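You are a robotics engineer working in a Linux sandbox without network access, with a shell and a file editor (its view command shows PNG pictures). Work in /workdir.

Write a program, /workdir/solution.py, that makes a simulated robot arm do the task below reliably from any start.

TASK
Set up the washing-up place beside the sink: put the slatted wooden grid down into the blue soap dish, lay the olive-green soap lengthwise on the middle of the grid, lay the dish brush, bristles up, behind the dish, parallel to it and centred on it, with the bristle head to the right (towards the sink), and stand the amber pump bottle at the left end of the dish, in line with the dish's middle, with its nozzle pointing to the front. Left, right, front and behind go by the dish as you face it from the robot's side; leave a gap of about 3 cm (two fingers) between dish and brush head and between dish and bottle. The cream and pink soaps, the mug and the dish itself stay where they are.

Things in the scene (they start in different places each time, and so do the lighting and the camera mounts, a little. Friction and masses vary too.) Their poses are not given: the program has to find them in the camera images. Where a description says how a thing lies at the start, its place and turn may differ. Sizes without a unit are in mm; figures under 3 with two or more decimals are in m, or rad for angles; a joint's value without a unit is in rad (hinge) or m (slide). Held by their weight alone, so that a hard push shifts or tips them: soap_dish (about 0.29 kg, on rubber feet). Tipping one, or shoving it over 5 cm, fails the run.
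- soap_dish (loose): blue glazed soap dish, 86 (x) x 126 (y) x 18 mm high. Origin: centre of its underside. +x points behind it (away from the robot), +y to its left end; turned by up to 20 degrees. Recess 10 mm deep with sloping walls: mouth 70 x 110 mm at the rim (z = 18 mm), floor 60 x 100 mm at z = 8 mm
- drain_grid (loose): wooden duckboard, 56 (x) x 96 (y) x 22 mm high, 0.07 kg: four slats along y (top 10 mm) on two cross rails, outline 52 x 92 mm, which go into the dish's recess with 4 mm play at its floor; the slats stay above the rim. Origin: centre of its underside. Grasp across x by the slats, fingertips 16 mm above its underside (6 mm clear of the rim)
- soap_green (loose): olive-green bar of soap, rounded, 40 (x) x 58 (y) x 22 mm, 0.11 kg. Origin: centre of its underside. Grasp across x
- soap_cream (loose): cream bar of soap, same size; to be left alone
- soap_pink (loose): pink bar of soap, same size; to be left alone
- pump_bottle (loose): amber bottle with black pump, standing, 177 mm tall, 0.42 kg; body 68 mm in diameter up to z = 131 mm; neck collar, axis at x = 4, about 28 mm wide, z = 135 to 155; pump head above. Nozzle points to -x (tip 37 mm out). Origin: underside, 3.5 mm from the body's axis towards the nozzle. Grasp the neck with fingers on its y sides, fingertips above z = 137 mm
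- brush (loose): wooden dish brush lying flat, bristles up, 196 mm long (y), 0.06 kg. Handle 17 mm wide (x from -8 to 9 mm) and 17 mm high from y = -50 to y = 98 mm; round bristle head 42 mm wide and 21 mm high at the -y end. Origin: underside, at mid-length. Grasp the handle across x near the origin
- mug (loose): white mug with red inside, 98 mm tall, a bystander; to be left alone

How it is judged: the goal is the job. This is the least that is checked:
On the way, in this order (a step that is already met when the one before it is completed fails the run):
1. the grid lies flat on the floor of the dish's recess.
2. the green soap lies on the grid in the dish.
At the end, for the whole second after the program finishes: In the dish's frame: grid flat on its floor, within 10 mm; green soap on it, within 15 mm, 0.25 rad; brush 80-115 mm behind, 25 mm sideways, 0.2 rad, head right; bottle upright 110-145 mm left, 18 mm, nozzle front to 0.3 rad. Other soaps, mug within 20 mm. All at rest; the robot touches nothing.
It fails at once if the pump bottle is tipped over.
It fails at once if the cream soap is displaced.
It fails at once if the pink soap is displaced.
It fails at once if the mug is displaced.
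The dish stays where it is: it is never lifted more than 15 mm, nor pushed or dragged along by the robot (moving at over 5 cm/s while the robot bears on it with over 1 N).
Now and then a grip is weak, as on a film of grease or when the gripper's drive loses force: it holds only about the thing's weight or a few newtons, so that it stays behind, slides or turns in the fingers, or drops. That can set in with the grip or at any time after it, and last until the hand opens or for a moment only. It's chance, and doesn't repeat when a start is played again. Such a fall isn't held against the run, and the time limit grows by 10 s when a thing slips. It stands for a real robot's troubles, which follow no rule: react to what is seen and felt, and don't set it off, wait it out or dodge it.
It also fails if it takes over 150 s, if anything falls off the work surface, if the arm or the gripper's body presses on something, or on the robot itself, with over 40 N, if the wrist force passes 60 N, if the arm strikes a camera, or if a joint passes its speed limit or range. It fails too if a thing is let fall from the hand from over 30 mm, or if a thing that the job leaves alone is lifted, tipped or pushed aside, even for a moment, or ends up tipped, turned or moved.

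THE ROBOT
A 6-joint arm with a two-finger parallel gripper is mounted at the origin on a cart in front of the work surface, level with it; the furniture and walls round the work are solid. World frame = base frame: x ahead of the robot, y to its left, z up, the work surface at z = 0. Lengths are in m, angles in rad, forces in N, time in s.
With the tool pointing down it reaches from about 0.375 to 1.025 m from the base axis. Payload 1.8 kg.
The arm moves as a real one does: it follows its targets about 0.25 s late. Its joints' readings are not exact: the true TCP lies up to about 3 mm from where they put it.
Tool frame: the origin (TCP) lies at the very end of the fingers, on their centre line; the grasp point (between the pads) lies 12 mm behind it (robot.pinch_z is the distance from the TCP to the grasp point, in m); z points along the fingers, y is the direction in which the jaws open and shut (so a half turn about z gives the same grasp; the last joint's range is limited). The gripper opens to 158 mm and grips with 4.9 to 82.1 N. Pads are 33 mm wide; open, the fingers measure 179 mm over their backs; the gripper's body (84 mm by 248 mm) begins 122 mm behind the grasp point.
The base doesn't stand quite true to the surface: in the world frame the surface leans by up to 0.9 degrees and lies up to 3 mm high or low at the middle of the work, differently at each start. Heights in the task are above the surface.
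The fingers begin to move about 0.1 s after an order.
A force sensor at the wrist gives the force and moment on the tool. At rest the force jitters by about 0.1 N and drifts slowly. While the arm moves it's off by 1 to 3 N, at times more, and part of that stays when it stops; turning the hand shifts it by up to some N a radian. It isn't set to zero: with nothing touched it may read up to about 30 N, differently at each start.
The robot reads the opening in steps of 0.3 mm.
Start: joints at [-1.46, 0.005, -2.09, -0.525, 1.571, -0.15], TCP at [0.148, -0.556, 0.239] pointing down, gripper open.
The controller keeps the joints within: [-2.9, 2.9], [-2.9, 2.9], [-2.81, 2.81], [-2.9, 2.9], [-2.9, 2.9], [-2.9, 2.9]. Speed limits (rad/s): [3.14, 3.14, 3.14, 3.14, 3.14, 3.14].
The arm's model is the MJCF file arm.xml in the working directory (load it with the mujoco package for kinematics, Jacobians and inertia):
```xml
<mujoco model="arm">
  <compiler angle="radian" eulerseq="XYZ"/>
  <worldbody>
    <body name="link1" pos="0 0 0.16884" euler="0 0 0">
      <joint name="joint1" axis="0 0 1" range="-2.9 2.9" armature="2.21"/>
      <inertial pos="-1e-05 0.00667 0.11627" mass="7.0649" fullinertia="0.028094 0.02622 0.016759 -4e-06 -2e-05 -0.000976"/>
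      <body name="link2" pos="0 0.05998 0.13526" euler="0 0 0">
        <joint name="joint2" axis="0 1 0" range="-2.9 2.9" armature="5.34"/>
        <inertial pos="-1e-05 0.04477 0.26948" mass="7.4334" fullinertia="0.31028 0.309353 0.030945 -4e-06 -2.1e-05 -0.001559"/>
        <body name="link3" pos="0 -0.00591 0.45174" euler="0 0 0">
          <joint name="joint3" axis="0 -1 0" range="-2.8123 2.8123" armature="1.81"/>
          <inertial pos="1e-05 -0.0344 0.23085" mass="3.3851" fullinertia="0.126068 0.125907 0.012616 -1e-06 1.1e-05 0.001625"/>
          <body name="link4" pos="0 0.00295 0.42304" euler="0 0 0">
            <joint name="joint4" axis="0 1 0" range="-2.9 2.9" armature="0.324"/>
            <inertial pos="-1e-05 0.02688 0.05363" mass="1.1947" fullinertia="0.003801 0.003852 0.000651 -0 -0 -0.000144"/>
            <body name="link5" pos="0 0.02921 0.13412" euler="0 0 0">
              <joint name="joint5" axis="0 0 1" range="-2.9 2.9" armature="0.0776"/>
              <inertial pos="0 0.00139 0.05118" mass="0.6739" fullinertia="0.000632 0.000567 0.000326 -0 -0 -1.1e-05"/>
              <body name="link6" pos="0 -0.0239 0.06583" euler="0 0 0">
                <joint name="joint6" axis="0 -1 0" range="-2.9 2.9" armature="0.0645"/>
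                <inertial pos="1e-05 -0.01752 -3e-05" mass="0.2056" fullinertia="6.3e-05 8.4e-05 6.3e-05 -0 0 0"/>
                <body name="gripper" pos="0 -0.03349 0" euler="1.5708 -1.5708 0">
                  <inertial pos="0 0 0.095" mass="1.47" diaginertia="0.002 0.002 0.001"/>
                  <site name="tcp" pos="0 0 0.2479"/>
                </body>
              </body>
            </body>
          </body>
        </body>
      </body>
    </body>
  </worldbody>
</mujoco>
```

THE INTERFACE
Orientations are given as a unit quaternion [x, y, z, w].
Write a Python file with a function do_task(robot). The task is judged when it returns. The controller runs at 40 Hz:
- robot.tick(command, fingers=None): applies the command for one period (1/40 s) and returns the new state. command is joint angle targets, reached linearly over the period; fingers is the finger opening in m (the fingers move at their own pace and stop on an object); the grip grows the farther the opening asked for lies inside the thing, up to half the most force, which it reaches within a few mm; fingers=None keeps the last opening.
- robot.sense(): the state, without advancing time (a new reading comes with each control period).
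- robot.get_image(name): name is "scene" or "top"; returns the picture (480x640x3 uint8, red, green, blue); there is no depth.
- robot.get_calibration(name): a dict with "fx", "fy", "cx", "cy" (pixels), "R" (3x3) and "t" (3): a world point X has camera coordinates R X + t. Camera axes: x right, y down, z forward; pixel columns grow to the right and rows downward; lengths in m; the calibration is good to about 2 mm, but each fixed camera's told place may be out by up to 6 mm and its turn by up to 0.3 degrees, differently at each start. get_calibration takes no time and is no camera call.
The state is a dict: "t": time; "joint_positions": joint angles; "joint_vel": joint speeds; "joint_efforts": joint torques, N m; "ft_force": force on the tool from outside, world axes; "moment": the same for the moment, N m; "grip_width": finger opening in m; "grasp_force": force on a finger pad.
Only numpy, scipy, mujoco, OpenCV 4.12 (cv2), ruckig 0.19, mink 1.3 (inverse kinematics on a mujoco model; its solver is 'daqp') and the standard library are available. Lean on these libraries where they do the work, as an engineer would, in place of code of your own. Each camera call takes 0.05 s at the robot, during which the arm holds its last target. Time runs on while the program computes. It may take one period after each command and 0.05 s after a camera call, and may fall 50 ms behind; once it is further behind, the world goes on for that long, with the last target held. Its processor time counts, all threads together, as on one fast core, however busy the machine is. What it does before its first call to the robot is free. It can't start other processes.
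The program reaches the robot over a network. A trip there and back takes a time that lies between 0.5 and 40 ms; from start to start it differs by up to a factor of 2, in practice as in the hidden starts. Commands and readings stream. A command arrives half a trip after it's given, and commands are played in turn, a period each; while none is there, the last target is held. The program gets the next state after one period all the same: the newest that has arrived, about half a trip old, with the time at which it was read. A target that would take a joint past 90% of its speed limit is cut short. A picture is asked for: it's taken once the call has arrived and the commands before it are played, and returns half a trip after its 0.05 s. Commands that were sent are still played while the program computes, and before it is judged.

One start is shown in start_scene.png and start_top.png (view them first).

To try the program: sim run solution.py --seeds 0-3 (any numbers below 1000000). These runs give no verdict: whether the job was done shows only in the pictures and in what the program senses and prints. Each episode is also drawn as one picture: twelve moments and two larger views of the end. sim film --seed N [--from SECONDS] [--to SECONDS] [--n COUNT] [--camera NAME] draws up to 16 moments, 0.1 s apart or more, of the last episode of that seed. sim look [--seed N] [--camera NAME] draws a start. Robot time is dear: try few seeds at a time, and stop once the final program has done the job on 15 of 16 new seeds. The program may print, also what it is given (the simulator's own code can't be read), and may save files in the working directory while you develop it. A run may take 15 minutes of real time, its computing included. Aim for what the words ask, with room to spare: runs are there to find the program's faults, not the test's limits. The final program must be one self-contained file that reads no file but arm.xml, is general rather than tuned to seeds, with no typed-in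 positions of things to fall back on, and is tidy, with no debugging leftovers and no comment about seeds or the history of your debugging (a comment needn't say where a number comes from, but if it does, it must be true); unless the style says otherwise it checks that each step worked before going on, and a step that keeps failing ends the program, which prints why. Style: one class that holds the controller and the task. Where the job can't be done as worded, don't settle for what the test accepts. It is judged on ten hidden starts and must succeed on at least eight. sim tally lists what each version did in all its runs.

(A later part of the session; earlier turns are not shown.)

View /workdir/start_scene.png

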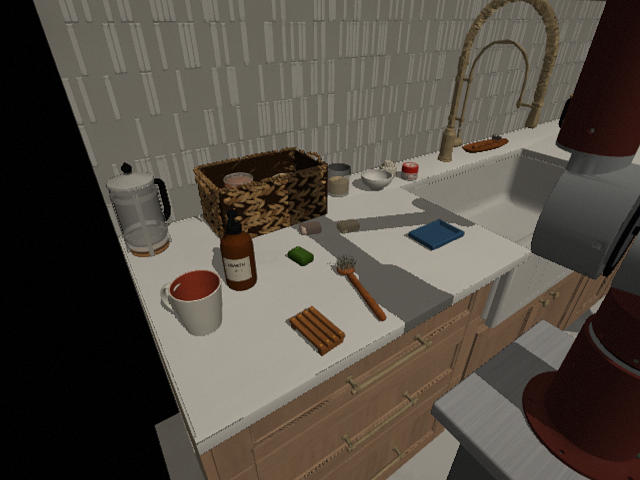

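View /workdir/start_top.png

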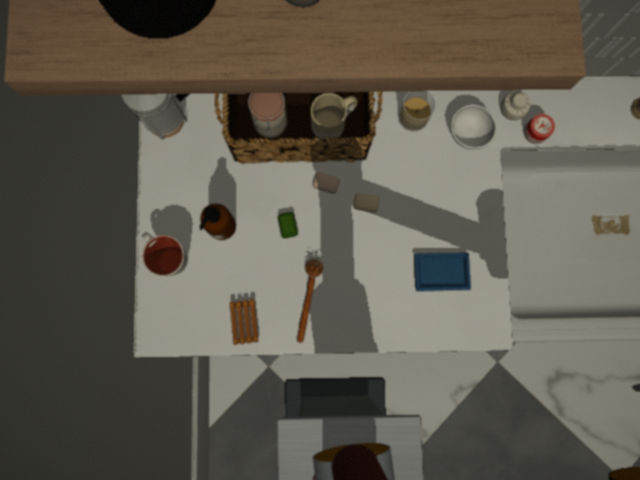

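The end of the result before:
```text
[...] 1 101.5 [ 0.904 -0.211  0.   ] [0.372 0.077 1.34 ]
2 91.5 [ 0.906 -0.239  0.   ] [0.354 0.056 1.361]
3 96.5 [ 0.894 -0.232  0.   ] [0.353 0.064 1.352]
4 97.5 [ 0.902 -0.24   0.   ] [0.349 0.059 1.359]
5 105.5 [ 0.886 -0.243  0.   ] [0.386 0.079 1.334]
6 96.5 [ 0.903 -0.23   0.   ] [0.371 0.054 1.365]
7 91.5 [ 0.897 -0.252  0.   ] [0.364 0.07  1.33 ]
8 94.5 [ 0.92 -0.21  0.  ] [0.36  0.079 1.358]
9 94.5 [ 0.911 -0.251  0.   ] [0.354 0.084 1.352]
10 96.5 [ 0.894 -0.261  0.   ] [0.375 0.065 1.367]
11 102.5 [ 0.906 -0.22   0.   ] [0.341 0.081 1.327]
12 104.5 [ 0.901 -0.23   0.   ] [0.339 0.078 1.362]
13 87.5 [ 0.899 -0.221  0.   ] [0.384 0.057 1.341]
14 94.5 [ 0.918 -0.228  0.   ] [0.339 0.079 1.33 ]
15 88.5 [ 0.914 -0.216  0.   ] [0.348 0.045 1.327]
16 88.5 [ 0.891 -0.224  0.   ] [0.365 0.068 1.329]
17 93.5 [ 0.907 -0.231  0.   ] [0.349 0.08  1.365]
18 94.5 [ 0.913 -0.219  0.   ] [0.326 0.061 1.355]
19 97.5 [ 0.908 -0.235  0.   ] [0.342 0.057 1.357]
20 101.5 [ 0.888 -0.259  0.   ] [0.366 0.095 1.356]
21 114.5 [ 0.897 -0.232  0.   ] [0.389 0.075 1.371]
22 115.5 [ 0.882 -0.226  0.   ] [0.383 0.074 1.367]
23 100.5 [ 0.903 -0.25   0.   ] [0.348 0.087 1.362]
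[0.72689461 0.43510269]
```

```bash
cd /workdir; cat > ex1.py <<'E'
import numpy as np, pickle, mujoco
from scipy.spatial.transform import Rotation as Rot
m=mujoco.MjModel.from_xml_path('arm.xml');d=mujoco.MjData(m)
def fk(q):
    d.qpos[:]=q;mujoco.mj_kinematics(m,d);mujoco.mj_comPos(m,d);return d.site_xpos[0].copy(),d.site_xmat[0].reshape(3,3).copy()
def ori(yaw,tilt): return (Rot.from_euler('z',yaw)*Rot.from_euler('y',tilt)*Rot.from_euler('x',np.pi)).as_matrix()
def ik(p,R,q):
    q=q.copy();J=np.zeros((6,6))
    for _ in range(4):
        a,B=fk(q);mujoco.mj_jacSite(m,d,J[:3],J[3:],0)
        q+=np.linalg.solve(J,np.r_[p-a,Rot.from_matrix(R@B.T).as_rotvec()])
    return q
def do_task(robot):
    s=robot.sense();S={'q':np.array(s['joint_positions'])};log=[];pics=[]
    p,R=fk(S['q']);S['x']=np.r_[p,np.arctan2(R[1,0],R[0,0]),0]
    def step(x,f=None):
        S['q']=ik(x[:3],ori(*x[3:]),S['q']);S['x']=x;s=robot.tick(S['q'],f);log.append((x,S['q'],s,fk(s['joint_positions'])[0]));return s
    def go(x,T,f=None,w=.6):
        a=S['x'];x=np.array(x,float);n=int(T*40)
        for i in range(1,n+1):
            u=i/n;step(a+(x-a)*(10*u**3-15*u**4+6*u**5),f)
        for i in range(int(w*40)):step(x,f)
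    def snap(): pics.append((log[-1] if log else None,robot.get_image('scene'),robot.get_image('top')))
    snap()
    go([.42,-.25,.2,0,0],2)
    go([.42,-.1,.05,0,0],1.5);snap()
    go([.42,-.1,.05,0,0],.1,.06,1.2);snap()
    go([.42,-.1,.05,0,0],.1,.0,1.2);snap()
    go([.42,-.1,.02,0,0],.6)
    for v in(.01,.02):
        f0=log[-1][2]['ft_force'].copy()
        while S['x'][2]>-.012:
            s=step(S['x']-[0,0,v/40,0,0])
            if s['ft_force'][2]-f0[2]>4:break
        x=S['x'].copy();x[2]=log[-1][3][2];print('touch',v,S['x'][2],x[2]);go(x,.025,w=.5)
        go([.42,-.1,.02,0,0],.6)
    go([.42,-.1,.05,-1.,0],1.2,.06);snap()
    go([.5,-.1,.08,0,-.6],2,.06);snap()
    go([.5,-.1,.08,0,-.6],.1,0,1);snap()
    go([.42,-.1,.1,0,0],1.5)
    go([.28,-.42,.2,-.9,0],1.5);snap()
    pickle.dump((log,pics,robot.get_calibration('scene'),robot.get_calibration('top')),open('/workdir/data/ex1.pkl','wb'))
E
time sim run ex1.py --seeds 1; ls pics
cat > v1.py <<'E'
import pickle,numpy as np,cv2
log,pics,S,T=pickle.load(open('data/ex1.pkl','rb'))
r=[np.hstack([p[1],p[2]]) for p in pics]
im=np.vstack([np.hstack([r[1],r[3]]),np.hstack([r[4],r[5]]),np.hstack([r[6],r[7]])])
cv2.imwrite('pics/a.png',((im/255.)**.7*255).astype('u1')[...,::-1])
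np.set_printoptions(precision=4,suppress=True,linewidth=200)
for i,(x,q,s,p) in enumerate(log):
    if i%4==0 : print(i,round(s['t'],3),x[:3],((p-x[:3])*1000).round(1),s['ft_force'].round(2),s['moment'].round(2),round(s['grip_width'],4),round(s['grasp_force'],1))
E
python v1.py
```

View /workdir/pics/a.png

```text
seed 1: ran (24.4 s)
  peaks (forces smoothed over 0.04 s; joint_speed as a share of its limit): {'wrist_N': 36.58, 'joint_speed': 0.6}
  printed:
    touch 0.01 0.016999999999999998 0.01928346926347002
    touch 0.02 0.013999999999999995 0.01867540885966798
seed 1 drawn, picture: /workdir/pics/film_25_1.png
1 run
a.png
b.png
film_25_1.png
look_1.png
look_2.png
m0.png
m1.png
z.png
z2.png
0 0.133 [ 0.1475 -0.5487  0.2296] [ 0.   0.2 -0.2] [ 0.3  -5.11 -2.93] [ 0.03 -0.01  0.02] 0.1578 0.0
4 0.233 [ 0.1481 -0.548   0.2296] [-0.8  0.1 -1.1] [ 1.39 -5.42 -4.16] [0.05 0.   0.01] 0.1578 0.0
8 0.333 [ 0.1507 -0.5451  0.2293] [-3.4 -2.2 -2.5] [ 0.78 -5.43 -3.84] [ 0.06 -0.01  0.01] 0.1578 0.0
12 0.433 [ 0.1565 -0.5388  0.2286] [-9.3 -7.8 -1.7] [ 0.43 -5.17 -3.96] [0.06 0.02 0.01] 0.1578 0.0
16 0.533 [ 0.166  -0.5284  0.2276] [-16.7 -16.1   0.2] [-0.76 -4.57 -3.05] [0.03 0.07 0.  ] 0.1578 0.0
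20 0.633 [ 0.1794 -0.5137  0.2262] [-24.6 -25.2   1.8] [-0.4  -5.46 -4.54] [0.03 0.08 0.  ] 0.1578 0.0
24 0.733 [ 0.1965 -0.4949  0.2243] [-32.5 -34.6   3.1] [-0.02 -5.02 -5.69] [ 0.03  0.07 -0.  ] 0.1578 0.0
28 0.833 [ 0.2169 -0.4726  0.2221] [-40.1 -43.8   4.4] [-0.87 -5.62 -3.44] [0.03 0.05 0.  ] 0.1578 0.0
32 0.933 [ 0.2399 -0.4474  0.2196] [-47.1 -52.    5.3] [-0.68 -5.22 -4.18] [ 0.03  0.08 -0.01] 0.1578 0.0
36 1.033 [ 0.2646 -0.4203  0.2169] [-52.5 -58.7   6.2] [-0.57 -6.19 -1.96] [ 0.04  0.06 -0.01] 0.1578 0.0
40 1.133 [ 0.2901 -0.3924  0.2141] [-56.1 -63.3   6.8] [-0.81 -4.44 -4.6 ] [ 0.05  0.06 -0.02] 0.1578 0.0
44 1.233 [ 0.3153 -0.3647  0.2114] [-57.6 -65.5   7.2] [ 0.59 -3.88 -3.51] [ 0.08  0.04 -0.03] 0.1578 0.0
48 1.333 [ 0.3393 -0.3384  0.2088] [-56.8 -65.2   7.2] [ 2.79 -3.86 -2.58] [ 0.1   0.03 -0.03] 0.1578 0.0
52 1.433 [ 0.3611 -0.3145  0.2064] [-54.  -62.3   7. ] [ 5.27 -1.73 -5.99] [ 0.11  0.02 -0.02] 0.1578 0.0
56 1.533 [ 0.38   -0.2939  0.2044] [-49.3 -57.    6.5] [ 0.78 -2.57 -3.28] [ 0.13  0.01 -0.03] 0.1578 0.0
60 1.633 [ 0.3953 -0.2771  0.2027] [-42.9 -49.5   5.8] [ 1.   -1.62 -5.56] [ 0.13 -0.03 -0.03] 0.1578 0.0
64 1.733 [ 0.4067 -0.2646  0.2014] [-35.1 -40.8   6.8] [ 1.55 -1.78 -4.53] [ 0.18  0.   -0.04] 0.1578 0.0
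68 1.833 [ 0.4143 -0.2563  0.2006] [-26.5 -31.4   6.9] [ 2.25 -2.03 -1.  ] [ 0.13 -0.01 -0.03] 0.1578 0.0
72 1.933 [ 0.4184 -0.2517  0.2002] [-19.  -20.6   4.7] [ 3.31 -1.57 -4.24] [ 0.17 -0.01 -0.03] 0.1578 0.0
76 2.033 [ 0.4199 -0.2501  0.2   ] [-12.3 -11.2   2.9] [ 1.8  -1.57 -3.43] [ 0.17 -0.01 -0.03] 0.1578 0.0
80 2.133 [ 0.42 -0.25  0.2 ] [-7.7 -4.4  0.2] [ 0.55 -1.05 -4.46] [ 0.17  0.03 -0.04] 0.1578 0.0
84 2.233 [ 0.42 -0.25  0.2 ] [-3.9 -1.9 -0. ] [ 2.64 -2.37 -3.96] [ 0.11  0.01 -0.05] 0.1578 0.0
88 2.333 [ 0.42 -0.25  0.2 ] [-1.8 -1.   0.1] [ 1.43 -2.72 -3.41] [ 0.09  0.03 -0.05] 0.1578 0.0
92 2.433 [ 0.42 -0.25  0.2 ] [-1.1 -0.5 -0.1] [ 1.08 -2.93 -3.81] [ 0.1   0.03 -0.05] 0.1578 0.0
96 2.533 [ 0.42 -0.25  0.2 ] [-0.6 -0.3 -0.1] [ 1.31 -2.32 -3.57] [ 0.09  0.04 -0.05] 0.1578 0.0
100 2.633 [ 0.42 -0.25  0.2 ] [-0.4 -0.2 -0.1] [ 1.26 -2.75 -3.64] [ 0.09  0.05 -0.05] 0.1578 0.0
104 2.733 [ 0.42 -0.25  0.2 ] [-0.2 -0.2 -0.1] [ 1.06 -2.64 -3.74] [ 0.09  0.04 -0.04] 0.1578 0.0
108 2.833 [ 0.42   -0.2492  0.1992] [-0.1 -0.9  0.7] [ 1.31 -2.5  -3.82] [ 0.08  0.05 -0.04] 0.1578 0.0
112 2.933 [ 0.42  -0.246  0.196] [ 0.1 -4.   4. ] [ 0.85 -2.75 -3.53] [ 0.09  0.05 -0.04] 0.1578 0.0
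116 3.033 [ 0.42   -0.2393  0.1893] [  1.3 -10.7  11.1] [ 1.34 -2.79 -3.78] [ 0.08  0.07 -0.04] 0.1578 0.0
120 3.133 [ 0.42   -0.2287  0.1787] [  3.1 -19.7  20.9] [ 0.93 -3.78 -1.44] [-0.02  0.01 -0.04] 0.1578 0.0
124 3.233 [ 0.42   -0.2147  0.1647] [  1.8 -26.4  26.9] [ 1.83 -2.82 -4.45] [ 0.04  0.07 -0.05] 0.1578 0.0
128 3.333 [ 0.42  -0.198  0.148] [  1.2 -33.   33. ] [ 0.58 -3.21 -4.29] [ 0.05  0.06 -0.04] 0.1578 0.0
132 3.433 [ 0.42   -0.1797  0.1297] [  1.6 -38.9  38.8] [ 1.79 -3.52 -2.38] [ 0.04  0.04 -0.04] 0.1578 0.0
136 3.533 [ 0.42  -0.161  0.111] [  2.  -42.5  42.2] [-1.67 -3.16 -3.56] [ 0.06  0.05 -0.05] 0.1578 0.0
140 3.633 [ 0.42   -0.1434  0.0934] [  2.4 -43.3  42.7] [ 1.99 -2.91 -5.16] [ 0.08  0.04 -0.05] 0.1578 0.0
144 3.733 [ 0.42   -0.1279  0.0779] [  2.7 -41.2  40.4] [ 1.77 -2.2  -4.3 ] [ 0.09  0.03 -0.05] 0.1578 0.0
148 3.833 [ 0.42   -0.1155  0.0655] [  2.8 -36.4  35.5] [ 1.26 -2.33 -4.49] [ 0.11  0.05 -0.04] 0.1578 0.0
152 3.933 [ 0.42   -0.1069  0.0569] [  2.6 -29.5  28.6] [-0.54 -2.25 -6.6 ] [ 0.13  0.04 -0.04] 0.1578 0.0
156 4.033 [ 0.42  -0.102  0.052] [  2.4 -21.4  20.6] [ 1.2  -1.34 -4.83] [ 0.14  0.04 -0.04] 0.1578 0.0
160 4.133 [ 0.42   -0.1002  0.0502] [  2.1 -13.4  12.8] [ 1.58 -1.83 -4.08] [ 0.15  0.05 -0.05] 0.1578 0.0
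164 4.233 [ 0.42 -0.1   0.05] [ 1.9 -7.1  6.7] [ 1.79 -2.83 -4.45] [ 0.14  0.03 -0.04] 0.1578 0.0
168 4.333 [ 0.42 -0.1   0.05] [ 1.4 -3.5  3.3] [ 1.29 -2.57 -3.49] [ 0.13  0.04 -0.05] 0.1578 0.0
172 4.433 [ 0.42 -0.1   0.05] [ 1.1 -1.8  1.8] [ 1.35 -2.74 -3.51] [ 0.11  0.05 -0.05] 0.1578 0.0
176 4.533 [ 0.42 -0.1   0.05] [ 0.9 -1.   1.2] [ 1.48 -2.65 -3.69] [ 0.1   0.04 -0.05] 0.1578 0.0
180 4.633 [ 0.42 -0.1   0.05] [ 0.6 -0.6  0.8] [ 1.81 -2.59 -3.77] [ 0.09  0.04 -0.04] 0.1578 0.0
184 4.733 [ 0.42 -0.1   0.05] [ 0.4 -0.4  0.5] [ 1.42 -2.9  -3.57] [ 0.08  0.04 -0.04] 0.1578 0.0
188 4.942 [ 0.42 -0.1   0.05] [ 0.1 -0.2  0.2] [ 1.7  -2.63 -3.62] [ 0.08  0.04 -0.04] 0.1578 0.0
192 5.042 [ 0.42 -0.1   0.05] [ 0.1 -0.1  0.1] [ 1.2  -2.73 -3.41] [ 0.09  0.05 -0.04] 0.1558 0.0
196 5.142 [ 0.42 -0.1   0.05] [ 0.1 -0.1  0.1] [ 1.41 -2.99 -3.48] [ 0.09  0.04 -0.05] 0.1325 0.0
200 5.242 [ 0.42 -0.1   0.05] [ 0. -0.  0.] [ 1.03 -2.74 -3.6 ] [ 0.09  0.05 -0.05] 0.1034 0.0
204 5.342 [ 0.42 -0.1   0.05] [ 0. -0.  0.] [ 1.39 -2.82 -3.63] [ 0.09  0.04 -0.05] 0.0735 0.0
208 5.442 [ 0.42 -0.1   0.05] [-0. -0.  0.] [ 1.54 -2.83 -3.37] [ 0.09  0.04 -0.04] 0.0616 0.0
212 5.542 [ 0.42 -0.1   0.05] [-0. -0. -0.] [ 1.56 -2.62 -3.37] [ 0.08  0.05 -0.05] 0.0603 0.0
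216 5.642 [ 0.42 -0.1   0.05] [-0. -0. -0.] [ 1.5  -2.73 -3.77] [ 0.08  0.04 -0.05] 0.0599 0.0
220 5.742 [ 0.42 -0.1   0.05] [-0. -0.  0.] [ 1.28 -2.72 -3.62] [ 0.09  0.04 -0.04] 0.0599 0.0
224 5.842 [ 0.42 -0.1   0.05] [-0. -0. -0.] [ 1.65 -2.98 -3.55] [ 0.09  0.04 -0.04] 0.0599 0.0
228 5.942 [ 0.42 -0.1   0.05] [ 0. -0.  0.] [ 1.27 -2.72 -3.42] [ 0.08  0.05 -0.05] 0.0599 0.0
232 6.042 [ 0.42 -0.1   0.05] [ 0. -0.  0.] [ 1.45 -2.85 -3.58] [ 0.09  0.04 -0.05] 0.0599 0.0
236 6.142 [ 0.42 -0.1   0.05] [ 0. -0.  0.] [ 1.22 -2.82 -3.54] [ 0.08  0.03 -0.04] 0.0599 0.0
240 6.342 [ 0.42 -0.1   0.05] [-0.  0. -0.] [ 1.23 -2.59 -3.53] [ 0.09  0.04 -0.04] 0.0599 0.0
244 6.442 [ 0.42 -0.1   0.05] [-0. -0. -0.] [ 1.4  -2.76 -3.65] [ 0.09  0.04 -0.04] 0.058 0.0
248 6.542 [ 0.42 -0.1   0.05] [-0.  0.  0.] [ 1.16 -2.82 -3.57] [ 0.08  0.04 -0.05] 0.0347 0.0
252 6.642 [ 0.42 -0.1   0.05] [ 0. -0.  0.] [ 1.25 -2.83 -3.51] [ 0.09  0.04 -0.04] 0.0075 0.0
256 6.742 [ 0.42 -0.1   0.05] [-0. -0.  0.] [ 1.33 -2.8  -3.5 ] [ 0.09  0.04 -0.05] 0.001 0.0
260 6.842 [ 0.42 -0.1   0.05] [ 0. -0.  0.] [ 1.11 -2.88 -3.58] [ 0.09  0.04 -0.05] 0.0003 0.0
264 6.942 [ 0.42 -0.1   0.05] [-0. -0. -0.] [ 1.52 -2.64 -3.65] [ 0.09  0.04 -0.04] 0.0003 0.0
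268 7.042 [ 0.42 -0.1   0.05] [-0. -0. -0.] [ 1.3  -2.72 -3.58] [ 0.08  0.04 -0.05] 0.0003 0.0
272 7.142 [ 0.42 -0.1   0.05] [-0. -0. -0.] [ 1.45 -2.88 -3.56] [ 0.09  0.04 -0.05] 0.0003 0.0
276 7.242 [ 0.42 -0.1   0.05] [ 0. -0.  0.] [ 1.48 -2.74 -3.74] [ 0.09  0.04 -0.05] 0.0003 0.0
280 7.342 [ 0.42 -0.1   0.05] [-0. -0. -0.] [ 1.41 -2.5  -3.6 ] [ 0.09  0.04 -0.04] 0.0003 0.0
284 7.442 [ 0.42 -0.1   0.05] [-0. -0.  0.] [ 1.18 -2.92 -3.42] [ 0.08  0.04 -0.04] 0.0003 0.0
288 7.542 [ 0.42 -0.1   0.05] [-0. -0. -0.] [ 1.36 -2.89 -3.63] [ 0.09  0.04 -0.04] 0.0003 0.0
292 7.75 [ 0.42 -0.1   0.05] [-0. -0.  0.] [ 1.35 -3.04 -3.43] [ 0.08  0.04 -0.05] 0.0003 0.0
296 7.85 [ 0.42   -0.1     0.0481] [-0.   0.   1.9] [ 1.3  -2.71 -3.51] [ 0.09  0.04 -0.05] 0.0003 0.0
300 7.95 [ 0.42   -0.1     0.0417] [ 0.4 -0.1  8.1] [ 1.65 -2.6  -3.23] [ 0.1   0.05 -0.05] 0.0003 0.0
304 8.05 [ 0.42   -0.1     0.0327] [ 0.7 -0.2 15. ] [ 0.99 -1.93 -3.41] [ 0.1   0.03 -0.05] 0.0003 0.0
308 8.15 [ 0.42   -0.1     0.0246] [ 0.6 -0.2 17.6] [ 1.81 -3.35 -3.03] [ 0.09  0.05 -0.04] 0.0003 0.0
312 8.25 [ 0.42   -0.1     0.0205] [ 0.2 -0.1 14.2] [ 0.61 -2.69 -3.83] [ 0.08  0.05 -0.04] 0.0003 0.0
316 8.35 [ 0.42 -0.1   0.02] [-0.3  0.   7.6] [ 1.02 -2.66 -4.1 ] [ 0.08  0.04 -0.04] 0.0003 0.0
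320 8.45 [ 0.42 -0.1   0.02] [-0.5  0.2  3.2] [ 1.78 -2.52 -4.32] [ 0.09  0.04 -0.05] 0.0003 0.0
324 8.55 [ 0.42 -0.1   0.02] [-0.1  0.   1.5] [ 1.33 -2.39 -3.69] [ 0.09  0.03 -0.04] 0.0003 0.0
328 8.65 [ 0.42 -0.1   0.02] [ 0.2 -0.1  0.8] [ 1.24 -2.62 -3.74] [ 0.08  0.04 -0.05] 0.0003 0.0
332 8.75 [ 0.42 -0.1   0.02] [ 0.3 -0.1  0.6] [ 1.46 -2.75 -3.48] [ 0.09  0.04 -0.04] 0.0003 0.0
336 8.85 [ 0.42 -0.1   0.02] [ 0.2 -0.1  0.4] [ 1.41 -2.66 -3.66] [ 0.08  0.04 -0.05] 0.0003 0.0
340 8.95 [ 0.42   -0.1     0.0198] [ 0.2 -0.1  0.5] [ 1.31 -2.67 -3.6 ] [ 0.09  0.05 -0.05] 0.0003 0.0
344 9.05 [ 0.42   -0.1     0.0187] [ 0.2 -0.1  1.4] [ 1.38 -2.72 -3.57] [ 0.08  0.04 -0.04] 0.0003 0.0
348 9.15 [ 0.42   -0.1     0.0177] [ 0.2 -0.1  2. ] [ 1.53 -2.64 -3.3 ] [ 0.09  0.04 -0.04] 0.0003 0.0
352 9.25 [ 0.42   -0.1     0.0193] [ 0.2 -0.1 -0.1] [-1.85 -0.72  4.4 ] [ 0.53  1.09 -0.09] 0.0003 3.9
356 9.35 [ 0.42   -0.1     0.0193] [ 0.2  0.1 -0.4] [-4.79  0.54  9.85] [ 0.91  1.8  -0.1 ] 0.0003 6.8
360 9.45 [ 0.42   -0.1     0.0193] [ 0.2 -0.1 -0.3] [-5.39  0.76 11.07] [ 0.9   1.97 -0.1 ] 0.0003 7.2
364 9.55 [ 0.42   -0.1     0.0193] [ 0.2 -0.1 -0.3] [-5.15  0.82 11.04] [ 0.91  1.99 -0.11] 0.0003 7.2
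368 9.65 [ 0.42   -0.1     0.0193] [ 0.2 -0.  -0.3] [-4.99  0.6  10.59] [ 0.9   1.92 -0.09] 0.0003 7.1
372 9.75 [ 0.42   -0.1     0.0193] [ 0.2 -0.  -0.3] [-5.03  0.66 10.93] [ 0.9   1.92 -0.1 ] 0.0003 7.1
376 9.85 [ 0.42   -0.1     0.0193] [ 0.2 -0.  -0.3] [-5.34  0.74 10.99] [ 0.9   1.95 -0.09] 0.0003 7.2
380 9.95 [ 0.42   -0.1     0.0194] [ 0.2 -0.  -0.5] [-5.33  0.74 10.81] [ 0.9   1.94 -0.1 ] 0.0003 7.2
384 10.05 [ 0.42   -0.1     0.0196] [ 0.2 -0.1 -0.7] [-5.2   0.92 10.94] [ 0.91  1.94 -0.1 ] 0.0003 7.1
388 10.15 [ 0.42   -0.1     0.0198] [ 0.2 -0.  -0.9] [-5.11  0.76 10.77] [ 0.91  1.94 -0.1 ] 0.0003 7.2
392 10.25 [ 0.42 -0.1   0.02] [ 0.2 -0.  -1. ] [-5.15  0.58 10.78] [ 0.91  1.95 -0.1 ] 0.0003 7.2
396 10.35 [ 0.42 -0.1   0.02] [ 0.2 -0.  -1. ] [-5.35  0.59 10.9 ] [ 0.91  1.94 -0.1 ] 0.0003 7.2
400 10.45 [ 0.42 -0.1   0.02] [ 0.2 -0.1 -1. ] [-5.07  0.92 10.84] [ 0.91  1.94 -0.11] 0.0003 7.2
404 10.55 [ 0.42 -0.1   0.02] [ 0.2 -0.  -1. ] [-4.92  0.76 10.86] [ 0.91  1.94 -0.1 ] 0.0003 7.2
408 10.65 [ 0.42 -0.1   0.02] [ 0.2 -0.1 -1. ] [-5.17  0.75 11.03] [ 0.91  1.94 -0.1 ] 0.0003 7.2
412 10.75 [ 0.42 -0.1   0.02] [ 0.2 -0.  -1. ] [-5.02  0.87 10.92] [ 0.91  1.95 -0.1 ] 0.0003 7.2
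416 10.85 [ 0.42 -0.1   0.02] [ 0.2 -0.1 -1. ] [-5.26  0.76 10.78] [ 0.91  1.95 -0.1 ] 0.0003 7.2
420 10.95 [ 0.42 -0.1   0.02] [ 0.2 -0.  -1. ] [-5.12  0.81 10.88] [ 0.91  1.95 -0.1 ] 0.0003 7.2
424 11.05 [ 0.42  -0.1    0.018] [ 0.2 -0.1  1. ] [-5.17  0.83 10.78] [ 0.91  1.95 -0.1 ] 0.0003 7.2
428 11.15 [ 0.42  -0.1    0.016] [ 0.2 -0.1  3. ] [-5.19  0.73 10.61] [ 0.91  1.95 -0.1 ] 0.0003 7.2
432 11.25 [ 0.42  -0.1    0.014] [0.2 0.2 4.7] [-8.94  3.02 18.29] [ 1.5   3.06 -0.12] 0.0003 10.7
436 11.35 [ 0.42   -0.1     0.0187] [-0.1  1.1 -1. ] [-14.88   7.27  30.22] [ 2.48  4.49 -0.13] 0.0003 17.5
440 11.45 [ 0.42   -0.1     0.0187] [-0.   0.9 -0.8] [-14.7    5.85  29.44] [ 2.26  4.53 -0.15] 0.0003 16.7
444 11.55 [ 0.42   -0.1     0.0187] [-0.1  1.  -0.9] [-14.04   5.77  28.51] [ 2.21  4.32 -0.14] 0.0003 16.3
448 11.65 [ 0.42   -0.1     0.0187] [-0.   0.8 -0.7] [-12.91   4.83  25.05] [ 1.99  4.01 -0.15] 0.0003 14.6
452 11.75 [ 0.42   -0.1     0.0187] [ 0.   0.7 -0.5] [-11.99   4.51  23.1 ] [ 1.84  3.81 -0.14] 0.0003 13.5
456 11.85 [ 0.42   -0.1     0.0187] [ 0.   0.6 -0.5] [-11.7    3.99  22.27] [ 1.78  3.73 -0.14] 0.0003 13.1
460 11.95 [ 0.42   -0.1     0.0189] [ 0.   0.6 -0.7] [-11.74   3.86  21.7 ] [ 1.76  3.68 -0.15] 0.0003 12.8
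464 12.05 [ 0.42   -0.1     0.0192] [ 0.1  0.6 -1. ] [-11.12   3.59  20.44] [ 1.69  3.56 -0.14] 0.0003 12.2
468 12.15 [ 0.42   -0.1     0.0196] [ 0.1  0.5 -1.3] [-9.38  2.84 17.71] [ 1.43  3.06 -0.13] 0.0003 10.9
472 12.25 [ 0.42   -0.1     0.0199] [ 0.1  0.3 -1.4] [-6.96  1.65 14.27] [ 1.1   2.48 -0.12] 0.0003 9.0
476 12.35 [ 0.42 -0.1   0.02] [ 0.1  0.1 -1.2] [-4.62 -0.11 10.67] [ 0.76  1.87 -0.11] 0.0003 7.2
480 12.45 [ 0.42 -0.1   0.02] [ 0.2 -0.  -1. ] [-3.21 -1.06  8.47] [ 0.49  1.45 -0.09] 0.0003 5.9
484 12.55 [ 0.42 -0.1   0.02] [ 0.2 -0.1 -0.9] [-2.4  -1.5   6.84] [ 0.36  1.19 -0.09] 0.0003 5.1
488 12.65 [ 0.42 -0.1   0.02] [ 0.2 -0.1 -0.8] [-1.82 -1.6   5.93] [ 0.29  1.01 -0.08] 0.0003 4.7
492 12.75 [ 0.42 -0.1   0.02] [ 0.2 -0.1 -0.8] [-1.77 -1.91  5.34] [ 0.26  0.95 -0.08] 0.0003 4.5
496 12.85 [ 0.42 -0.1   0.02] [ 0.2 -0.1 -0.8] [-1.36 -1.67  5.46] [ 0.25  0.92 -0.07] 0.0003 4.4
500 12.95 [ 0.42 -0.1   0.02] [ 0.2 -0.1 -0.8] [-1.65 -1.78  5.59] [ 0.24  0.91 -0.07] 0.0003 4.4
504 13.05 [ 0.42   -0.1     0.0201] [ 0.2 -0.1 -0.9] [-1.63 -1.96  5.3 ] [ 0.24  0.91 -0.07] 0.0003 4.4
508 13.15 [ 0.42   -0.1     0.0207] [ 0.9  4.5 -1.7] [-6.16  9.79 15.95] [ 2.69  2.04 -0.05] 0.0126 9.8
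512 13.25 [ 0.42   -0.1     0.0225] [ 1.2  1.8 -3.1] [-1.41 -0.45  7.74] [ 1.06  0.96 -0.13] 0.0402 5.8
516 13.35 [ 0.42   -0.1     0.0254] [ 0.8  2.3 -5.7] [ 3.56 -2.9  -3.66] [ 0.14 -0.11 -0.04] 0.0573 0.2
520 13.45 [ 0.42   -0.1     0.0293] [-1.1  3.9 -9.3] [ 1.71  1.26 -4.09] [ 0.7  -0.05 -0.03] 0.0596 0.0
524 13.55 [ 0.42   -0.1     0.0338] [ -0.9   2.1 -11.1] [ 2.65 -2.46 -2.28] [ 0.13 -0.14 -0.03] 0.0599 0.0
528 13.65 [ 0.42   -0.1     0.0385] [ -2.6   2.  -13.2] [ 2.08 -4.84 -5.07] [-0.08  0.08 -0.03] 0.0599 0.0
532 13.75 [ 0.42   -0.1     0.0427] [ -3.2   2.7 -13.6] [ 2.38 -4.66 -3.31] [ 0.03  0.07 -0.03] 0.0599 0.0
536 13.85 [ 0.42   -0.1     0.0462] [ -3.4   3.1 -13. ] [ 2.36 -2.99 -5.3 ] [ 0.14  0.01 -0.03] 0.0599 0.0
540 13.95 [ 0.42   -0.1     0.0485] [ -3.    3.  -11.1] [ 0.92 -3.12 -3.83] [ 0.13  0.   -0.02] 0.0599 0.0
544 14.05 [ 0.42   -0.1     0.0497] [-3.1  2.9 -8.8] [ 1.59 -5.16 -2.87] [ 0.08  0.02 -0.02] 0.0599 0.0
548 14.15 [ 0.42 -0.1   0.05] [-3.1  2.8 -6.5] [ 2.23 -4.57 -3.19] [ 0.07  0.02 -0.01] 0.0599 0.0
552 14.25 [ 0.42 -0.1   0.05] [-3.1  2.9 -4.9] [ 1.2  -4.9  -2.52] [ 0.08  0.02 -0.01] 0.0599 0.0
556 14.35 [ 0.42 -0.1   0.05] [-3.3  3.  -4.1] [ 0.96 -4.54 -3.63] [ 0.11  0.03 -0.  ] 0.0599 0.0
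560 14.45 [ 0.42 -0.1   0.05] [-2.4  2.5 -3. ] [ 0.43 -3.93 -3.94] [ 0.1   0.02 -0.01] 0.0599 0.0
564 14.55 [ 0.42 -0.1   0.05] [-1.   1.9 -1.6] [ 1.08 -4.34 -3.73] [0.09 0.01 0.  ] 0.0599 0.0
568 14.65 [ 0.42 -0.1   0.05] [-0.4  1.6 -0.8] [ 1.24 -4.86 -3.59] [ 0.09  0.02 -0.  ] 0.0599 0.0
572 14.75 [ 0.42 -0.1   0.05] [-0.1  1.2 -0.4] [ 1.36 -4.79 -3.82] [0.08 0.02 0.  ] 0.0599 0.0
576 14.958 [ 0.42 -0.1   0.05] [ 0.1  1.  -0.1] [ 1.23 -4.5  -3.91] [ 0.1   0.02 -0.  ] 0.0599 0.0
580 15.058 [ 0.4205 -0.1     0.0502] [-0.3  0.9 -0.2] [ 1.45 -4.41 -3.82] [ 0.09  0.02 -0.  ] 0.0599 0.0
584 15.158 [ 0.4217 -0.1     0.0506] [-1.6  0.7 -0.7] [ 1.19 -4.43 -3.67] [ 0.1   0.02 -0.  ] 0.0599 0.0
588 15.258 [ 0.4239 -0.1     0.0515] [-4.   0.2 -1.5] [ 1.05 -4.15 -4.5 ] [ 0.11  0.05 -0.  ] 0.0599 0.0
592 15.358 [ 0.4273 -0.1     0.0527] [-4.2 -2.8 -0. ] [ 0.96 -5.79 -3.82] [ 0.06  0.11 -0.01] 0.0599 0.0
596 15.458 [ 0.4318 -0.1     0.0544] [-4.3 -4.2  0.7] [ 1.41 -5.05 -2.82] [ 0.08  0.01 -0.  ] 0.0599 0.0
600 15.558 [ 0.4373 -0.1     0.0565] [-8.6 -3.1 -1.9] [ 0.58 -4.52 -3.94] [ 0.18  0.14 -0.01] 0.0599 0.0
604 15.658 [ 0.4437 -0.1     0.0589] [-10.3  -3.3  -2.6] [ 0.67 -3.57 -3.81] [ 0.19  0.12 -0.02] 0.0599 0.0
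608 15.758 [ 0.4507 -0.1     0.0615] [-11.8  -3.2  -3.5] [ 1.12 -3.19 -4.77] [ 0.25  0.17 -0.02] 0.0599 0.0
612 15.858 [ 0.4581 -0.1     0.0643] [-12.7  -3.3  -4.2] [ 0.55 -4.   -3.41] [ 0.3   0.24 -0.03] 0.0599 0.0
616 15.958 [ 0.4656 -0.1     0.0671] [-13.2  -3.7  -4.8] [ 1.26 -3.73 -2.43] [ 0.37  0.32 -0.02] 0.0599 0.0
620 16.058 [ 0.4729 -0.1     0.0698] [-13.   -4.   -5.3] [ 0.48 -5.58 -4.86] [ 0.26  0.43 -0.06] 0.0599 0.0
624 16.158 [ 0.4796 -0.1     0.0724] [-11.7  -1.5  -5.6] [ 0.44 -1.64 -2.77] [ 0.38  0.53 -0.02] 0.0599 0.0
628 16.258 [ 0.4856 -0.1     0.0746] [-10.3  -0.9  -5.6] [ 1.27 -2.13 -2.85] [ 0.37  0.62 -0.02] 0.0599 0.0
632 16.358 [ 0.4906 -0.1     0.0765] [-8.7 -1.  -5.4] [ 0.21 -2.53 -3.16] [ 0.31  0.72 -0.04] 0.0599 0.0
636 16.458 [ 0.4946 -0.1     0.078 ] [-6.9 -1.1 -4.9] [ 0.33 -2.76 -3.7 ] [ 0.27  0.8  -0.05] 0.0599 0.0
640 16.558 [ 0.4973 -0.1     0.079 ] [-4.8 -1.4 -4.1] [ 0.27 -3.02 -4.24] [ 0.23  0.87 -0.04] 0.0599 0.0
644 16.658 [ 0.499  -0.1     0.0796] [-2.9 -1.6 -3.2] [-0.1  -3.35 -3.08] [ 0.19  0.91 -0.05] 0.0599 0.0
648 16.758 [ 0.4998 -0.1     0.0799] [-1.4 -1.5 -2.4] [-0.04 -2.84 -2.79] [ 0.16  0.96 -0.06] 0.0599 0.0
652 16.858 [ 0.5  -0.1   0.08] [-0.2 -1.3 -1.7] [ 0.38 -3.05 -3.65] [ 0.11  1.   -0.06] 0.0599 0.0
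656 16.958 [ 0.5  -0.1   0.08] [ 0.9 -0.9 -0.6] [ 0.46 -3.   -2.4 ] [ 0.13  0.99 -0.05] 0.0599 0.0
660 17.058 [ 0.5  -0.1   0.08] [ 1.5 -1.   0.1] [-0.04 -2.97 -2.9 ] [ 0.12  1.   -0.05] 0.0599 0.0
664 17.158 [ 0.5  -0.1   0.08] [ 1.7 -1.   0.4] [ 0.51 -2.65 -2.79] [ 0.11  0.98 -0.05] 0.0599 0.0
668 17.258 [ 0.5  -0.1   0.08] [ 1.  -0.6  0.3] [-0.05 -2.99 -3.17] [ 0.12  1.01 -0.05] 0.0599 0.0
672 17.358 [ 0.5  -0.1   0.08] [ 0.6 -0.4  0.3] [ 0.36 -2.94 -3.  ] [ 0.11  1.01 -0.05] 0.0599 0.0
676 17.458 [ 0.5  -0.1   0.08] [ 0.3 -0.3  0.1] [ 0.34 -2.84 -2.79] [ 0.12  1.   -0.05] 0.0599 0.0
680 17.667 [ 0.5  -0.1   0.08] [ 0.1 -0.1  0. ] [ 0.15 -2.68 -2.94] [ 0.11  1.01 -0.05] 0.0599 0.0
684 17.767 [ 0.5  -0.1   0.08] [ 0.1 -0.1  0. ] [ 0.05 -2.9  -2.97] [ 0.11  1.01 -0.05] 0.048 0.0
688 17.867 [ 0.5  -0.1   0.08] [ 0.  -0.1  0. ] [ 0.39 -2.68 -2.93] [ 0.12  1.01 -0.05] 0.0201 0.0
692 17.967 [ 0.5  -0.1   0.08] [ 0. -0.  0.] [ 0.39 -2.56 -2.86] [ 0.11  1.01 -0.04] 0.0026 0.0
696 18.067 [ 0.5  -0.1   0.08] [ 0. -0. -0.] [ 0.25 -2.56 -2.8 ] [ 0.11  1.   -0.05] 0.0003 0.0
700 18.167 [ 0.5  -0.1   0.08] [ 0. -0.  0.] [ 0.24 -2.74 -2.86] [ 0.12  1.   -0.05] 0.0003 0.0
704 18.267 [ 0.5  -0.1   0.08] [-0. -0.  0.] [ 0.33 -2.7  -3.05] [ 0.12  1.01 -0.05] 0.0003 0.0
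708 18.367 [ 0.5  -0.1   0.08] [-0. -0. -0.] [ 0.42 -2.71 -2.67] [ 0.11  1.01 -0.06] 0.0003 0.0
712 18.467 [ 0.5  -0.1   0.08] [-0. -0.  0.] [ 0.24 -2.8  -2.69] [ 0.11  1.   -0.05] 0.0003 0.0
716 18.567 [ 0.5  -0.1   0.08] [-0. -0. -0.] [ 0.15 -2.58 -2.68] [ 0.11  1.   -0.05] 0.0003 0.0
720 18.667 [ 0.5  -0.1   0.08] [ 0. -0.  0.] [ 0.21 -2.81 -3.1 ] [ 0.11  1.01 -0.05] 0.0003 0.0
724 18.867 [ 0.4999 -0.1     0.08  ] [ 0.1 -0.  -0. ] [ 0.41 -2.84 -2.87] [ 0.12  1.01 -0.05] 0.0003 0.0
728 18.967 [ 0.4989 -0.1     0.0803] [ 1.  -0.  -0.3] [ 0.3  -2.73 -2.96] [ 0.11  1.   -0.05] 0.0003 0.0
732 19.067 [ 0.4963 -0.1     0.0809] [ 3.4  0.1 -1. ] [ 0.16 -2.72 -3.2 ] [ 0.12  1.02 -0.05] 0.0003 0.0
736 19.167 [ 0.4917 -0.1     0.0821] [ 6.4 -0.  -2.9] [-0.12 -3.25 -3.3 ] [ 0.14  1.   -0.03] 0.0003 0.0
740 19.267 [ 0.4851 -0.1     0.0837] [10.1 -1.9 -4.4] [ 0.83 -3.36 -3.41] [ 0.1   0.97 -0.05] 0.0003 0.0
744 19.367 [ 0.4769 -0.1     0.0858] [14.3 -2.7 -5.8] [ 0.44 -3.55 -3.22] [ 0.12  0.94 -0.04] 0.0003 0.0
748 19.467 [ 0.4675 -0.1     0.0881] [18.1 -3.2 -7. ] [-0.03 -3.17 -3.11] [ 0.1   0.87 -0.06] 0.0003 0.0
752 19.567 [ 0.4575 -0.1     0.0906] [19.6 -2.4 -8.6] [ 0.85 -3.34 -3.19] [ 0.07  0.74 -0.06] 0.0003 0.0
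756 19.667 [ 0.4477 -0.1     0.0931] [ 19.3  -1.1 -10.6] [-0.95 -3.31 -2.79] [ 0.1   0.69 -0.04] 0.0003 0.0
760 19.767 [ 0.4388 -0.1     0.0953] [ 19.2  -0.9 -11. ] [ 1.78 -3.65 -3.03] [ 0.1   0.54 -0.04] 0.0003 0.0
764 19.867 [ 0.4313 -0.1     0.0972] [ 17.2  -0.6 -11. ] [ 1.39 -3.   -3.31] [ 0.09  0.44 -0.04] 0.0003 0.0
768 19.967 [ 0.4257 -0.1     0.0986] [ 13.7  -0.2 -10.3] [ 1.46 -2.28 -2.92] [ 0.09  0.33 -0.05] 0.0003 0.0
772 20.067 [ 0.4221 -0.1     0.0995] [ 9.   0.3 -9.2] [ 0.02 -3.24 -2.58] [ 0.08  0.24 -0.05] 0.0003 0.0
776 20.167 [ 0.4204 -0.1     0.0999] [ 4.   0.7 -7.8] [ 1.39 -2.37 -2.96] [ 0.08  0.16 -0.05] 0.0003 0.0
780 20.267 [ 0.42 -0.1   0.1 ] [-0.6  1.  -6.6] [ 2.39 -1.84 -3.75] [ 0.08  0.11 -0.04] 0.0003 0.0
784 20.367 [ 0.42 -0.1   0.1 ] [-3.8  1.2 -5.8] [ 1.55 -3.18 -3.35] [ 0.08  0.06 -0.03] 0.0003 0.0
788 20.467 [ 0.42 -0.1   0.1 ] [-5.1  1.1 -5.1] [ 1.33 -2.77 -4.61] [ 0.1   0.1  -0.05] 0.0003 0.0
792 20.567 [ 0.42 -0.1   0.1 ] [-3.1  0.3 -2.9] [ 1.51 -3.19 -3.49] [ 0.07  0.03 -0.04] 0.0003 0.0
796 20.667 [ 0.42 -0.1   0.1 ] [-1.9  0.2 -1.7] [ 1.32 -2.77 -3.71] [ 0.08  0.04 -0.04] 0.0003 0.0
800 20.767 [ 0.42 -0.1   0.1 ] [-1.2  0.3 -1.1] [ 1.47 -2.88 -3.54] [ 0.08  0.04 -0.04] 0.0003 0.0
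804 20.867 [ 0.42 -0.1   0.1 ] [-0.7  0.3 -0.6] [ 1.31 -3.2  -3.62] [ 0.09  0.04 -0.05] 0.0003 0.0
808 20.967 [ 0.4198 -0.1004  0.1001] [-0.2  0.7 -0.5] [ 1.48 -2.74 -3.68] [ 0.09  0.04 -0.04] 0.0003 0.0
812 21.067 [ 0.4181 -0.1042  0.1013] [ 1.6  4.5 -1.6] [ 1.3  -2.7  -3.58] [ 0.08  0.03 -0.05] 0.0003 0.0
816 21.167 [ 0.4136 -0.1147  0.1046] [ 6.  15.  -4.5] [ 1.36 -2.59 -3.93] [ 0.09  0.03 -0.04] 0.0003 0.0
820 21.267 [ 0.4055 -0.1331  0.1104] [12.5 30.3 -8.9] [ 2.03 -1.42 -4.73] [ 0.17  0.02 -0.04] 0.0003 0.0
824 21.367 [ 0.394  -0.1595  0.1186] [ 20.   46.8 -14. ] [ 2.15 -2.41 -3.94] [ 0.21 -0.02 -0.04] 0.0003 0.0
828 21.467 [ 0.3795 -0.1925  0.1289] [ 27.3  63.4 -19.6] [ 2.21 -2.24 -4.13] [ 0.24 -0.   -0.04] 0.0003 0.0
832 21.567 [ 0.363  -0.2302  0.1407] [ 34.4  77.4 -24. ] [ 0.63 -3.36 -3.84] [ 0.2  -0.01 -0.04] 0.0003 0.0
836 21.667 [ 0.3456 -0.27    0.1531] [ 39.9  87.3 -27.2] [ 2.57 -1.96 -3.19] [ 0.19 -0.01 -0.03] 0.0003 0.0
840 21.767 [ 0.3285 -0.3091  0.1653] [ 42.9  91.6 -28.6] [ 1.49 -3.69 -3.45] [ 0.14  0.   -0.03] 0.0003 0.0
844 21.867 [ 0.3129 -0.3447  0.1765] [ 43.2  89.9 -28.1] [ 0.98 -5.48 -2.17] [ 0.1   0.02 -0.03] 0.0003 0.0
848 21.967 [ 0.2998 -0.3746  0.1858] [ 40.3  82.3 -25.7] [ 1.07 -4.99 -4.75] [ 0.04  0.01 -0.03] 0.0003 0.0
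852 22.067 [ 0.29   -0.3971  0.1928] [ 35.3  69.2 -19.3] [ 4.5  -5.09 -3.19] [ 0.06 -0.03 -0.01] 0.0003 0.0
856 22.167 [ 0.2837 -0.4115  0.1973] [ 27.3  52.8 -13.6] [ 1.86 -3.83 -3.39] [-0.    0.09 -0.02] 0.0003 0.0
860 22.267 [ 0.2807 -0.4184  0.1995] [18.7 35.8 -8.3] [ 3.17 -4.97 -3.21] [-0.02  0.09 -0.01] 0.0003 0.0
864 22.367 [ 0.28 -0.42  0.2 ] [11.  20.4 -3.5] [-0.35 -5.4  -3.33] [ 0.    0.09 -0.01] 0.0003 0.0
868 22.467 [ 0.28 -0.42  0.2 ] [ 5.6 10.2 -1.1] [ 1.03 -5.69 -2.62] [ 0.    0.08 -0.01] 0.0003 0.0
872 22.567 [ 0.28 -0.42  0.2 ] [ 2.6  5.3 -0.7] [ 1.53 -4.43 -3.76] [ 0.06  0.04 -0.01] 0.0003 0.0
876 22.667 [ 0.28 -0.42  0.2 ] [ 1.1  2.9 -0.6] [ 1.36 -5.01 -3.49] [ 0.08  0.03 -0.01] 0.0003 0.0
880 22.767 [ 0.28 -0.42  0.2 ] [ 0.5  1.5 -0.4] [ 1.18 -4.35 -3.25] [ 0.09  0.03 -0.01] 0.0003 0.0
884 22.867 [ 0.28 -0.42  0.2 ] [ 0.1  0.8 -0.3] [ 1.51 -4.45 -3.6 ] [ 0.1   0.03 -0.01] 0.0003 0.0
888 22.967 [ 0.28 -0.42  0.2 ] [-0.   0.4 -0.2] [ 1.42 -4.13 -3.52] [ 0.1   0.02 -0.01] 0.0003 0.0

real	0m29.910s
user	0m0.031s
sys	0m0.015s
```

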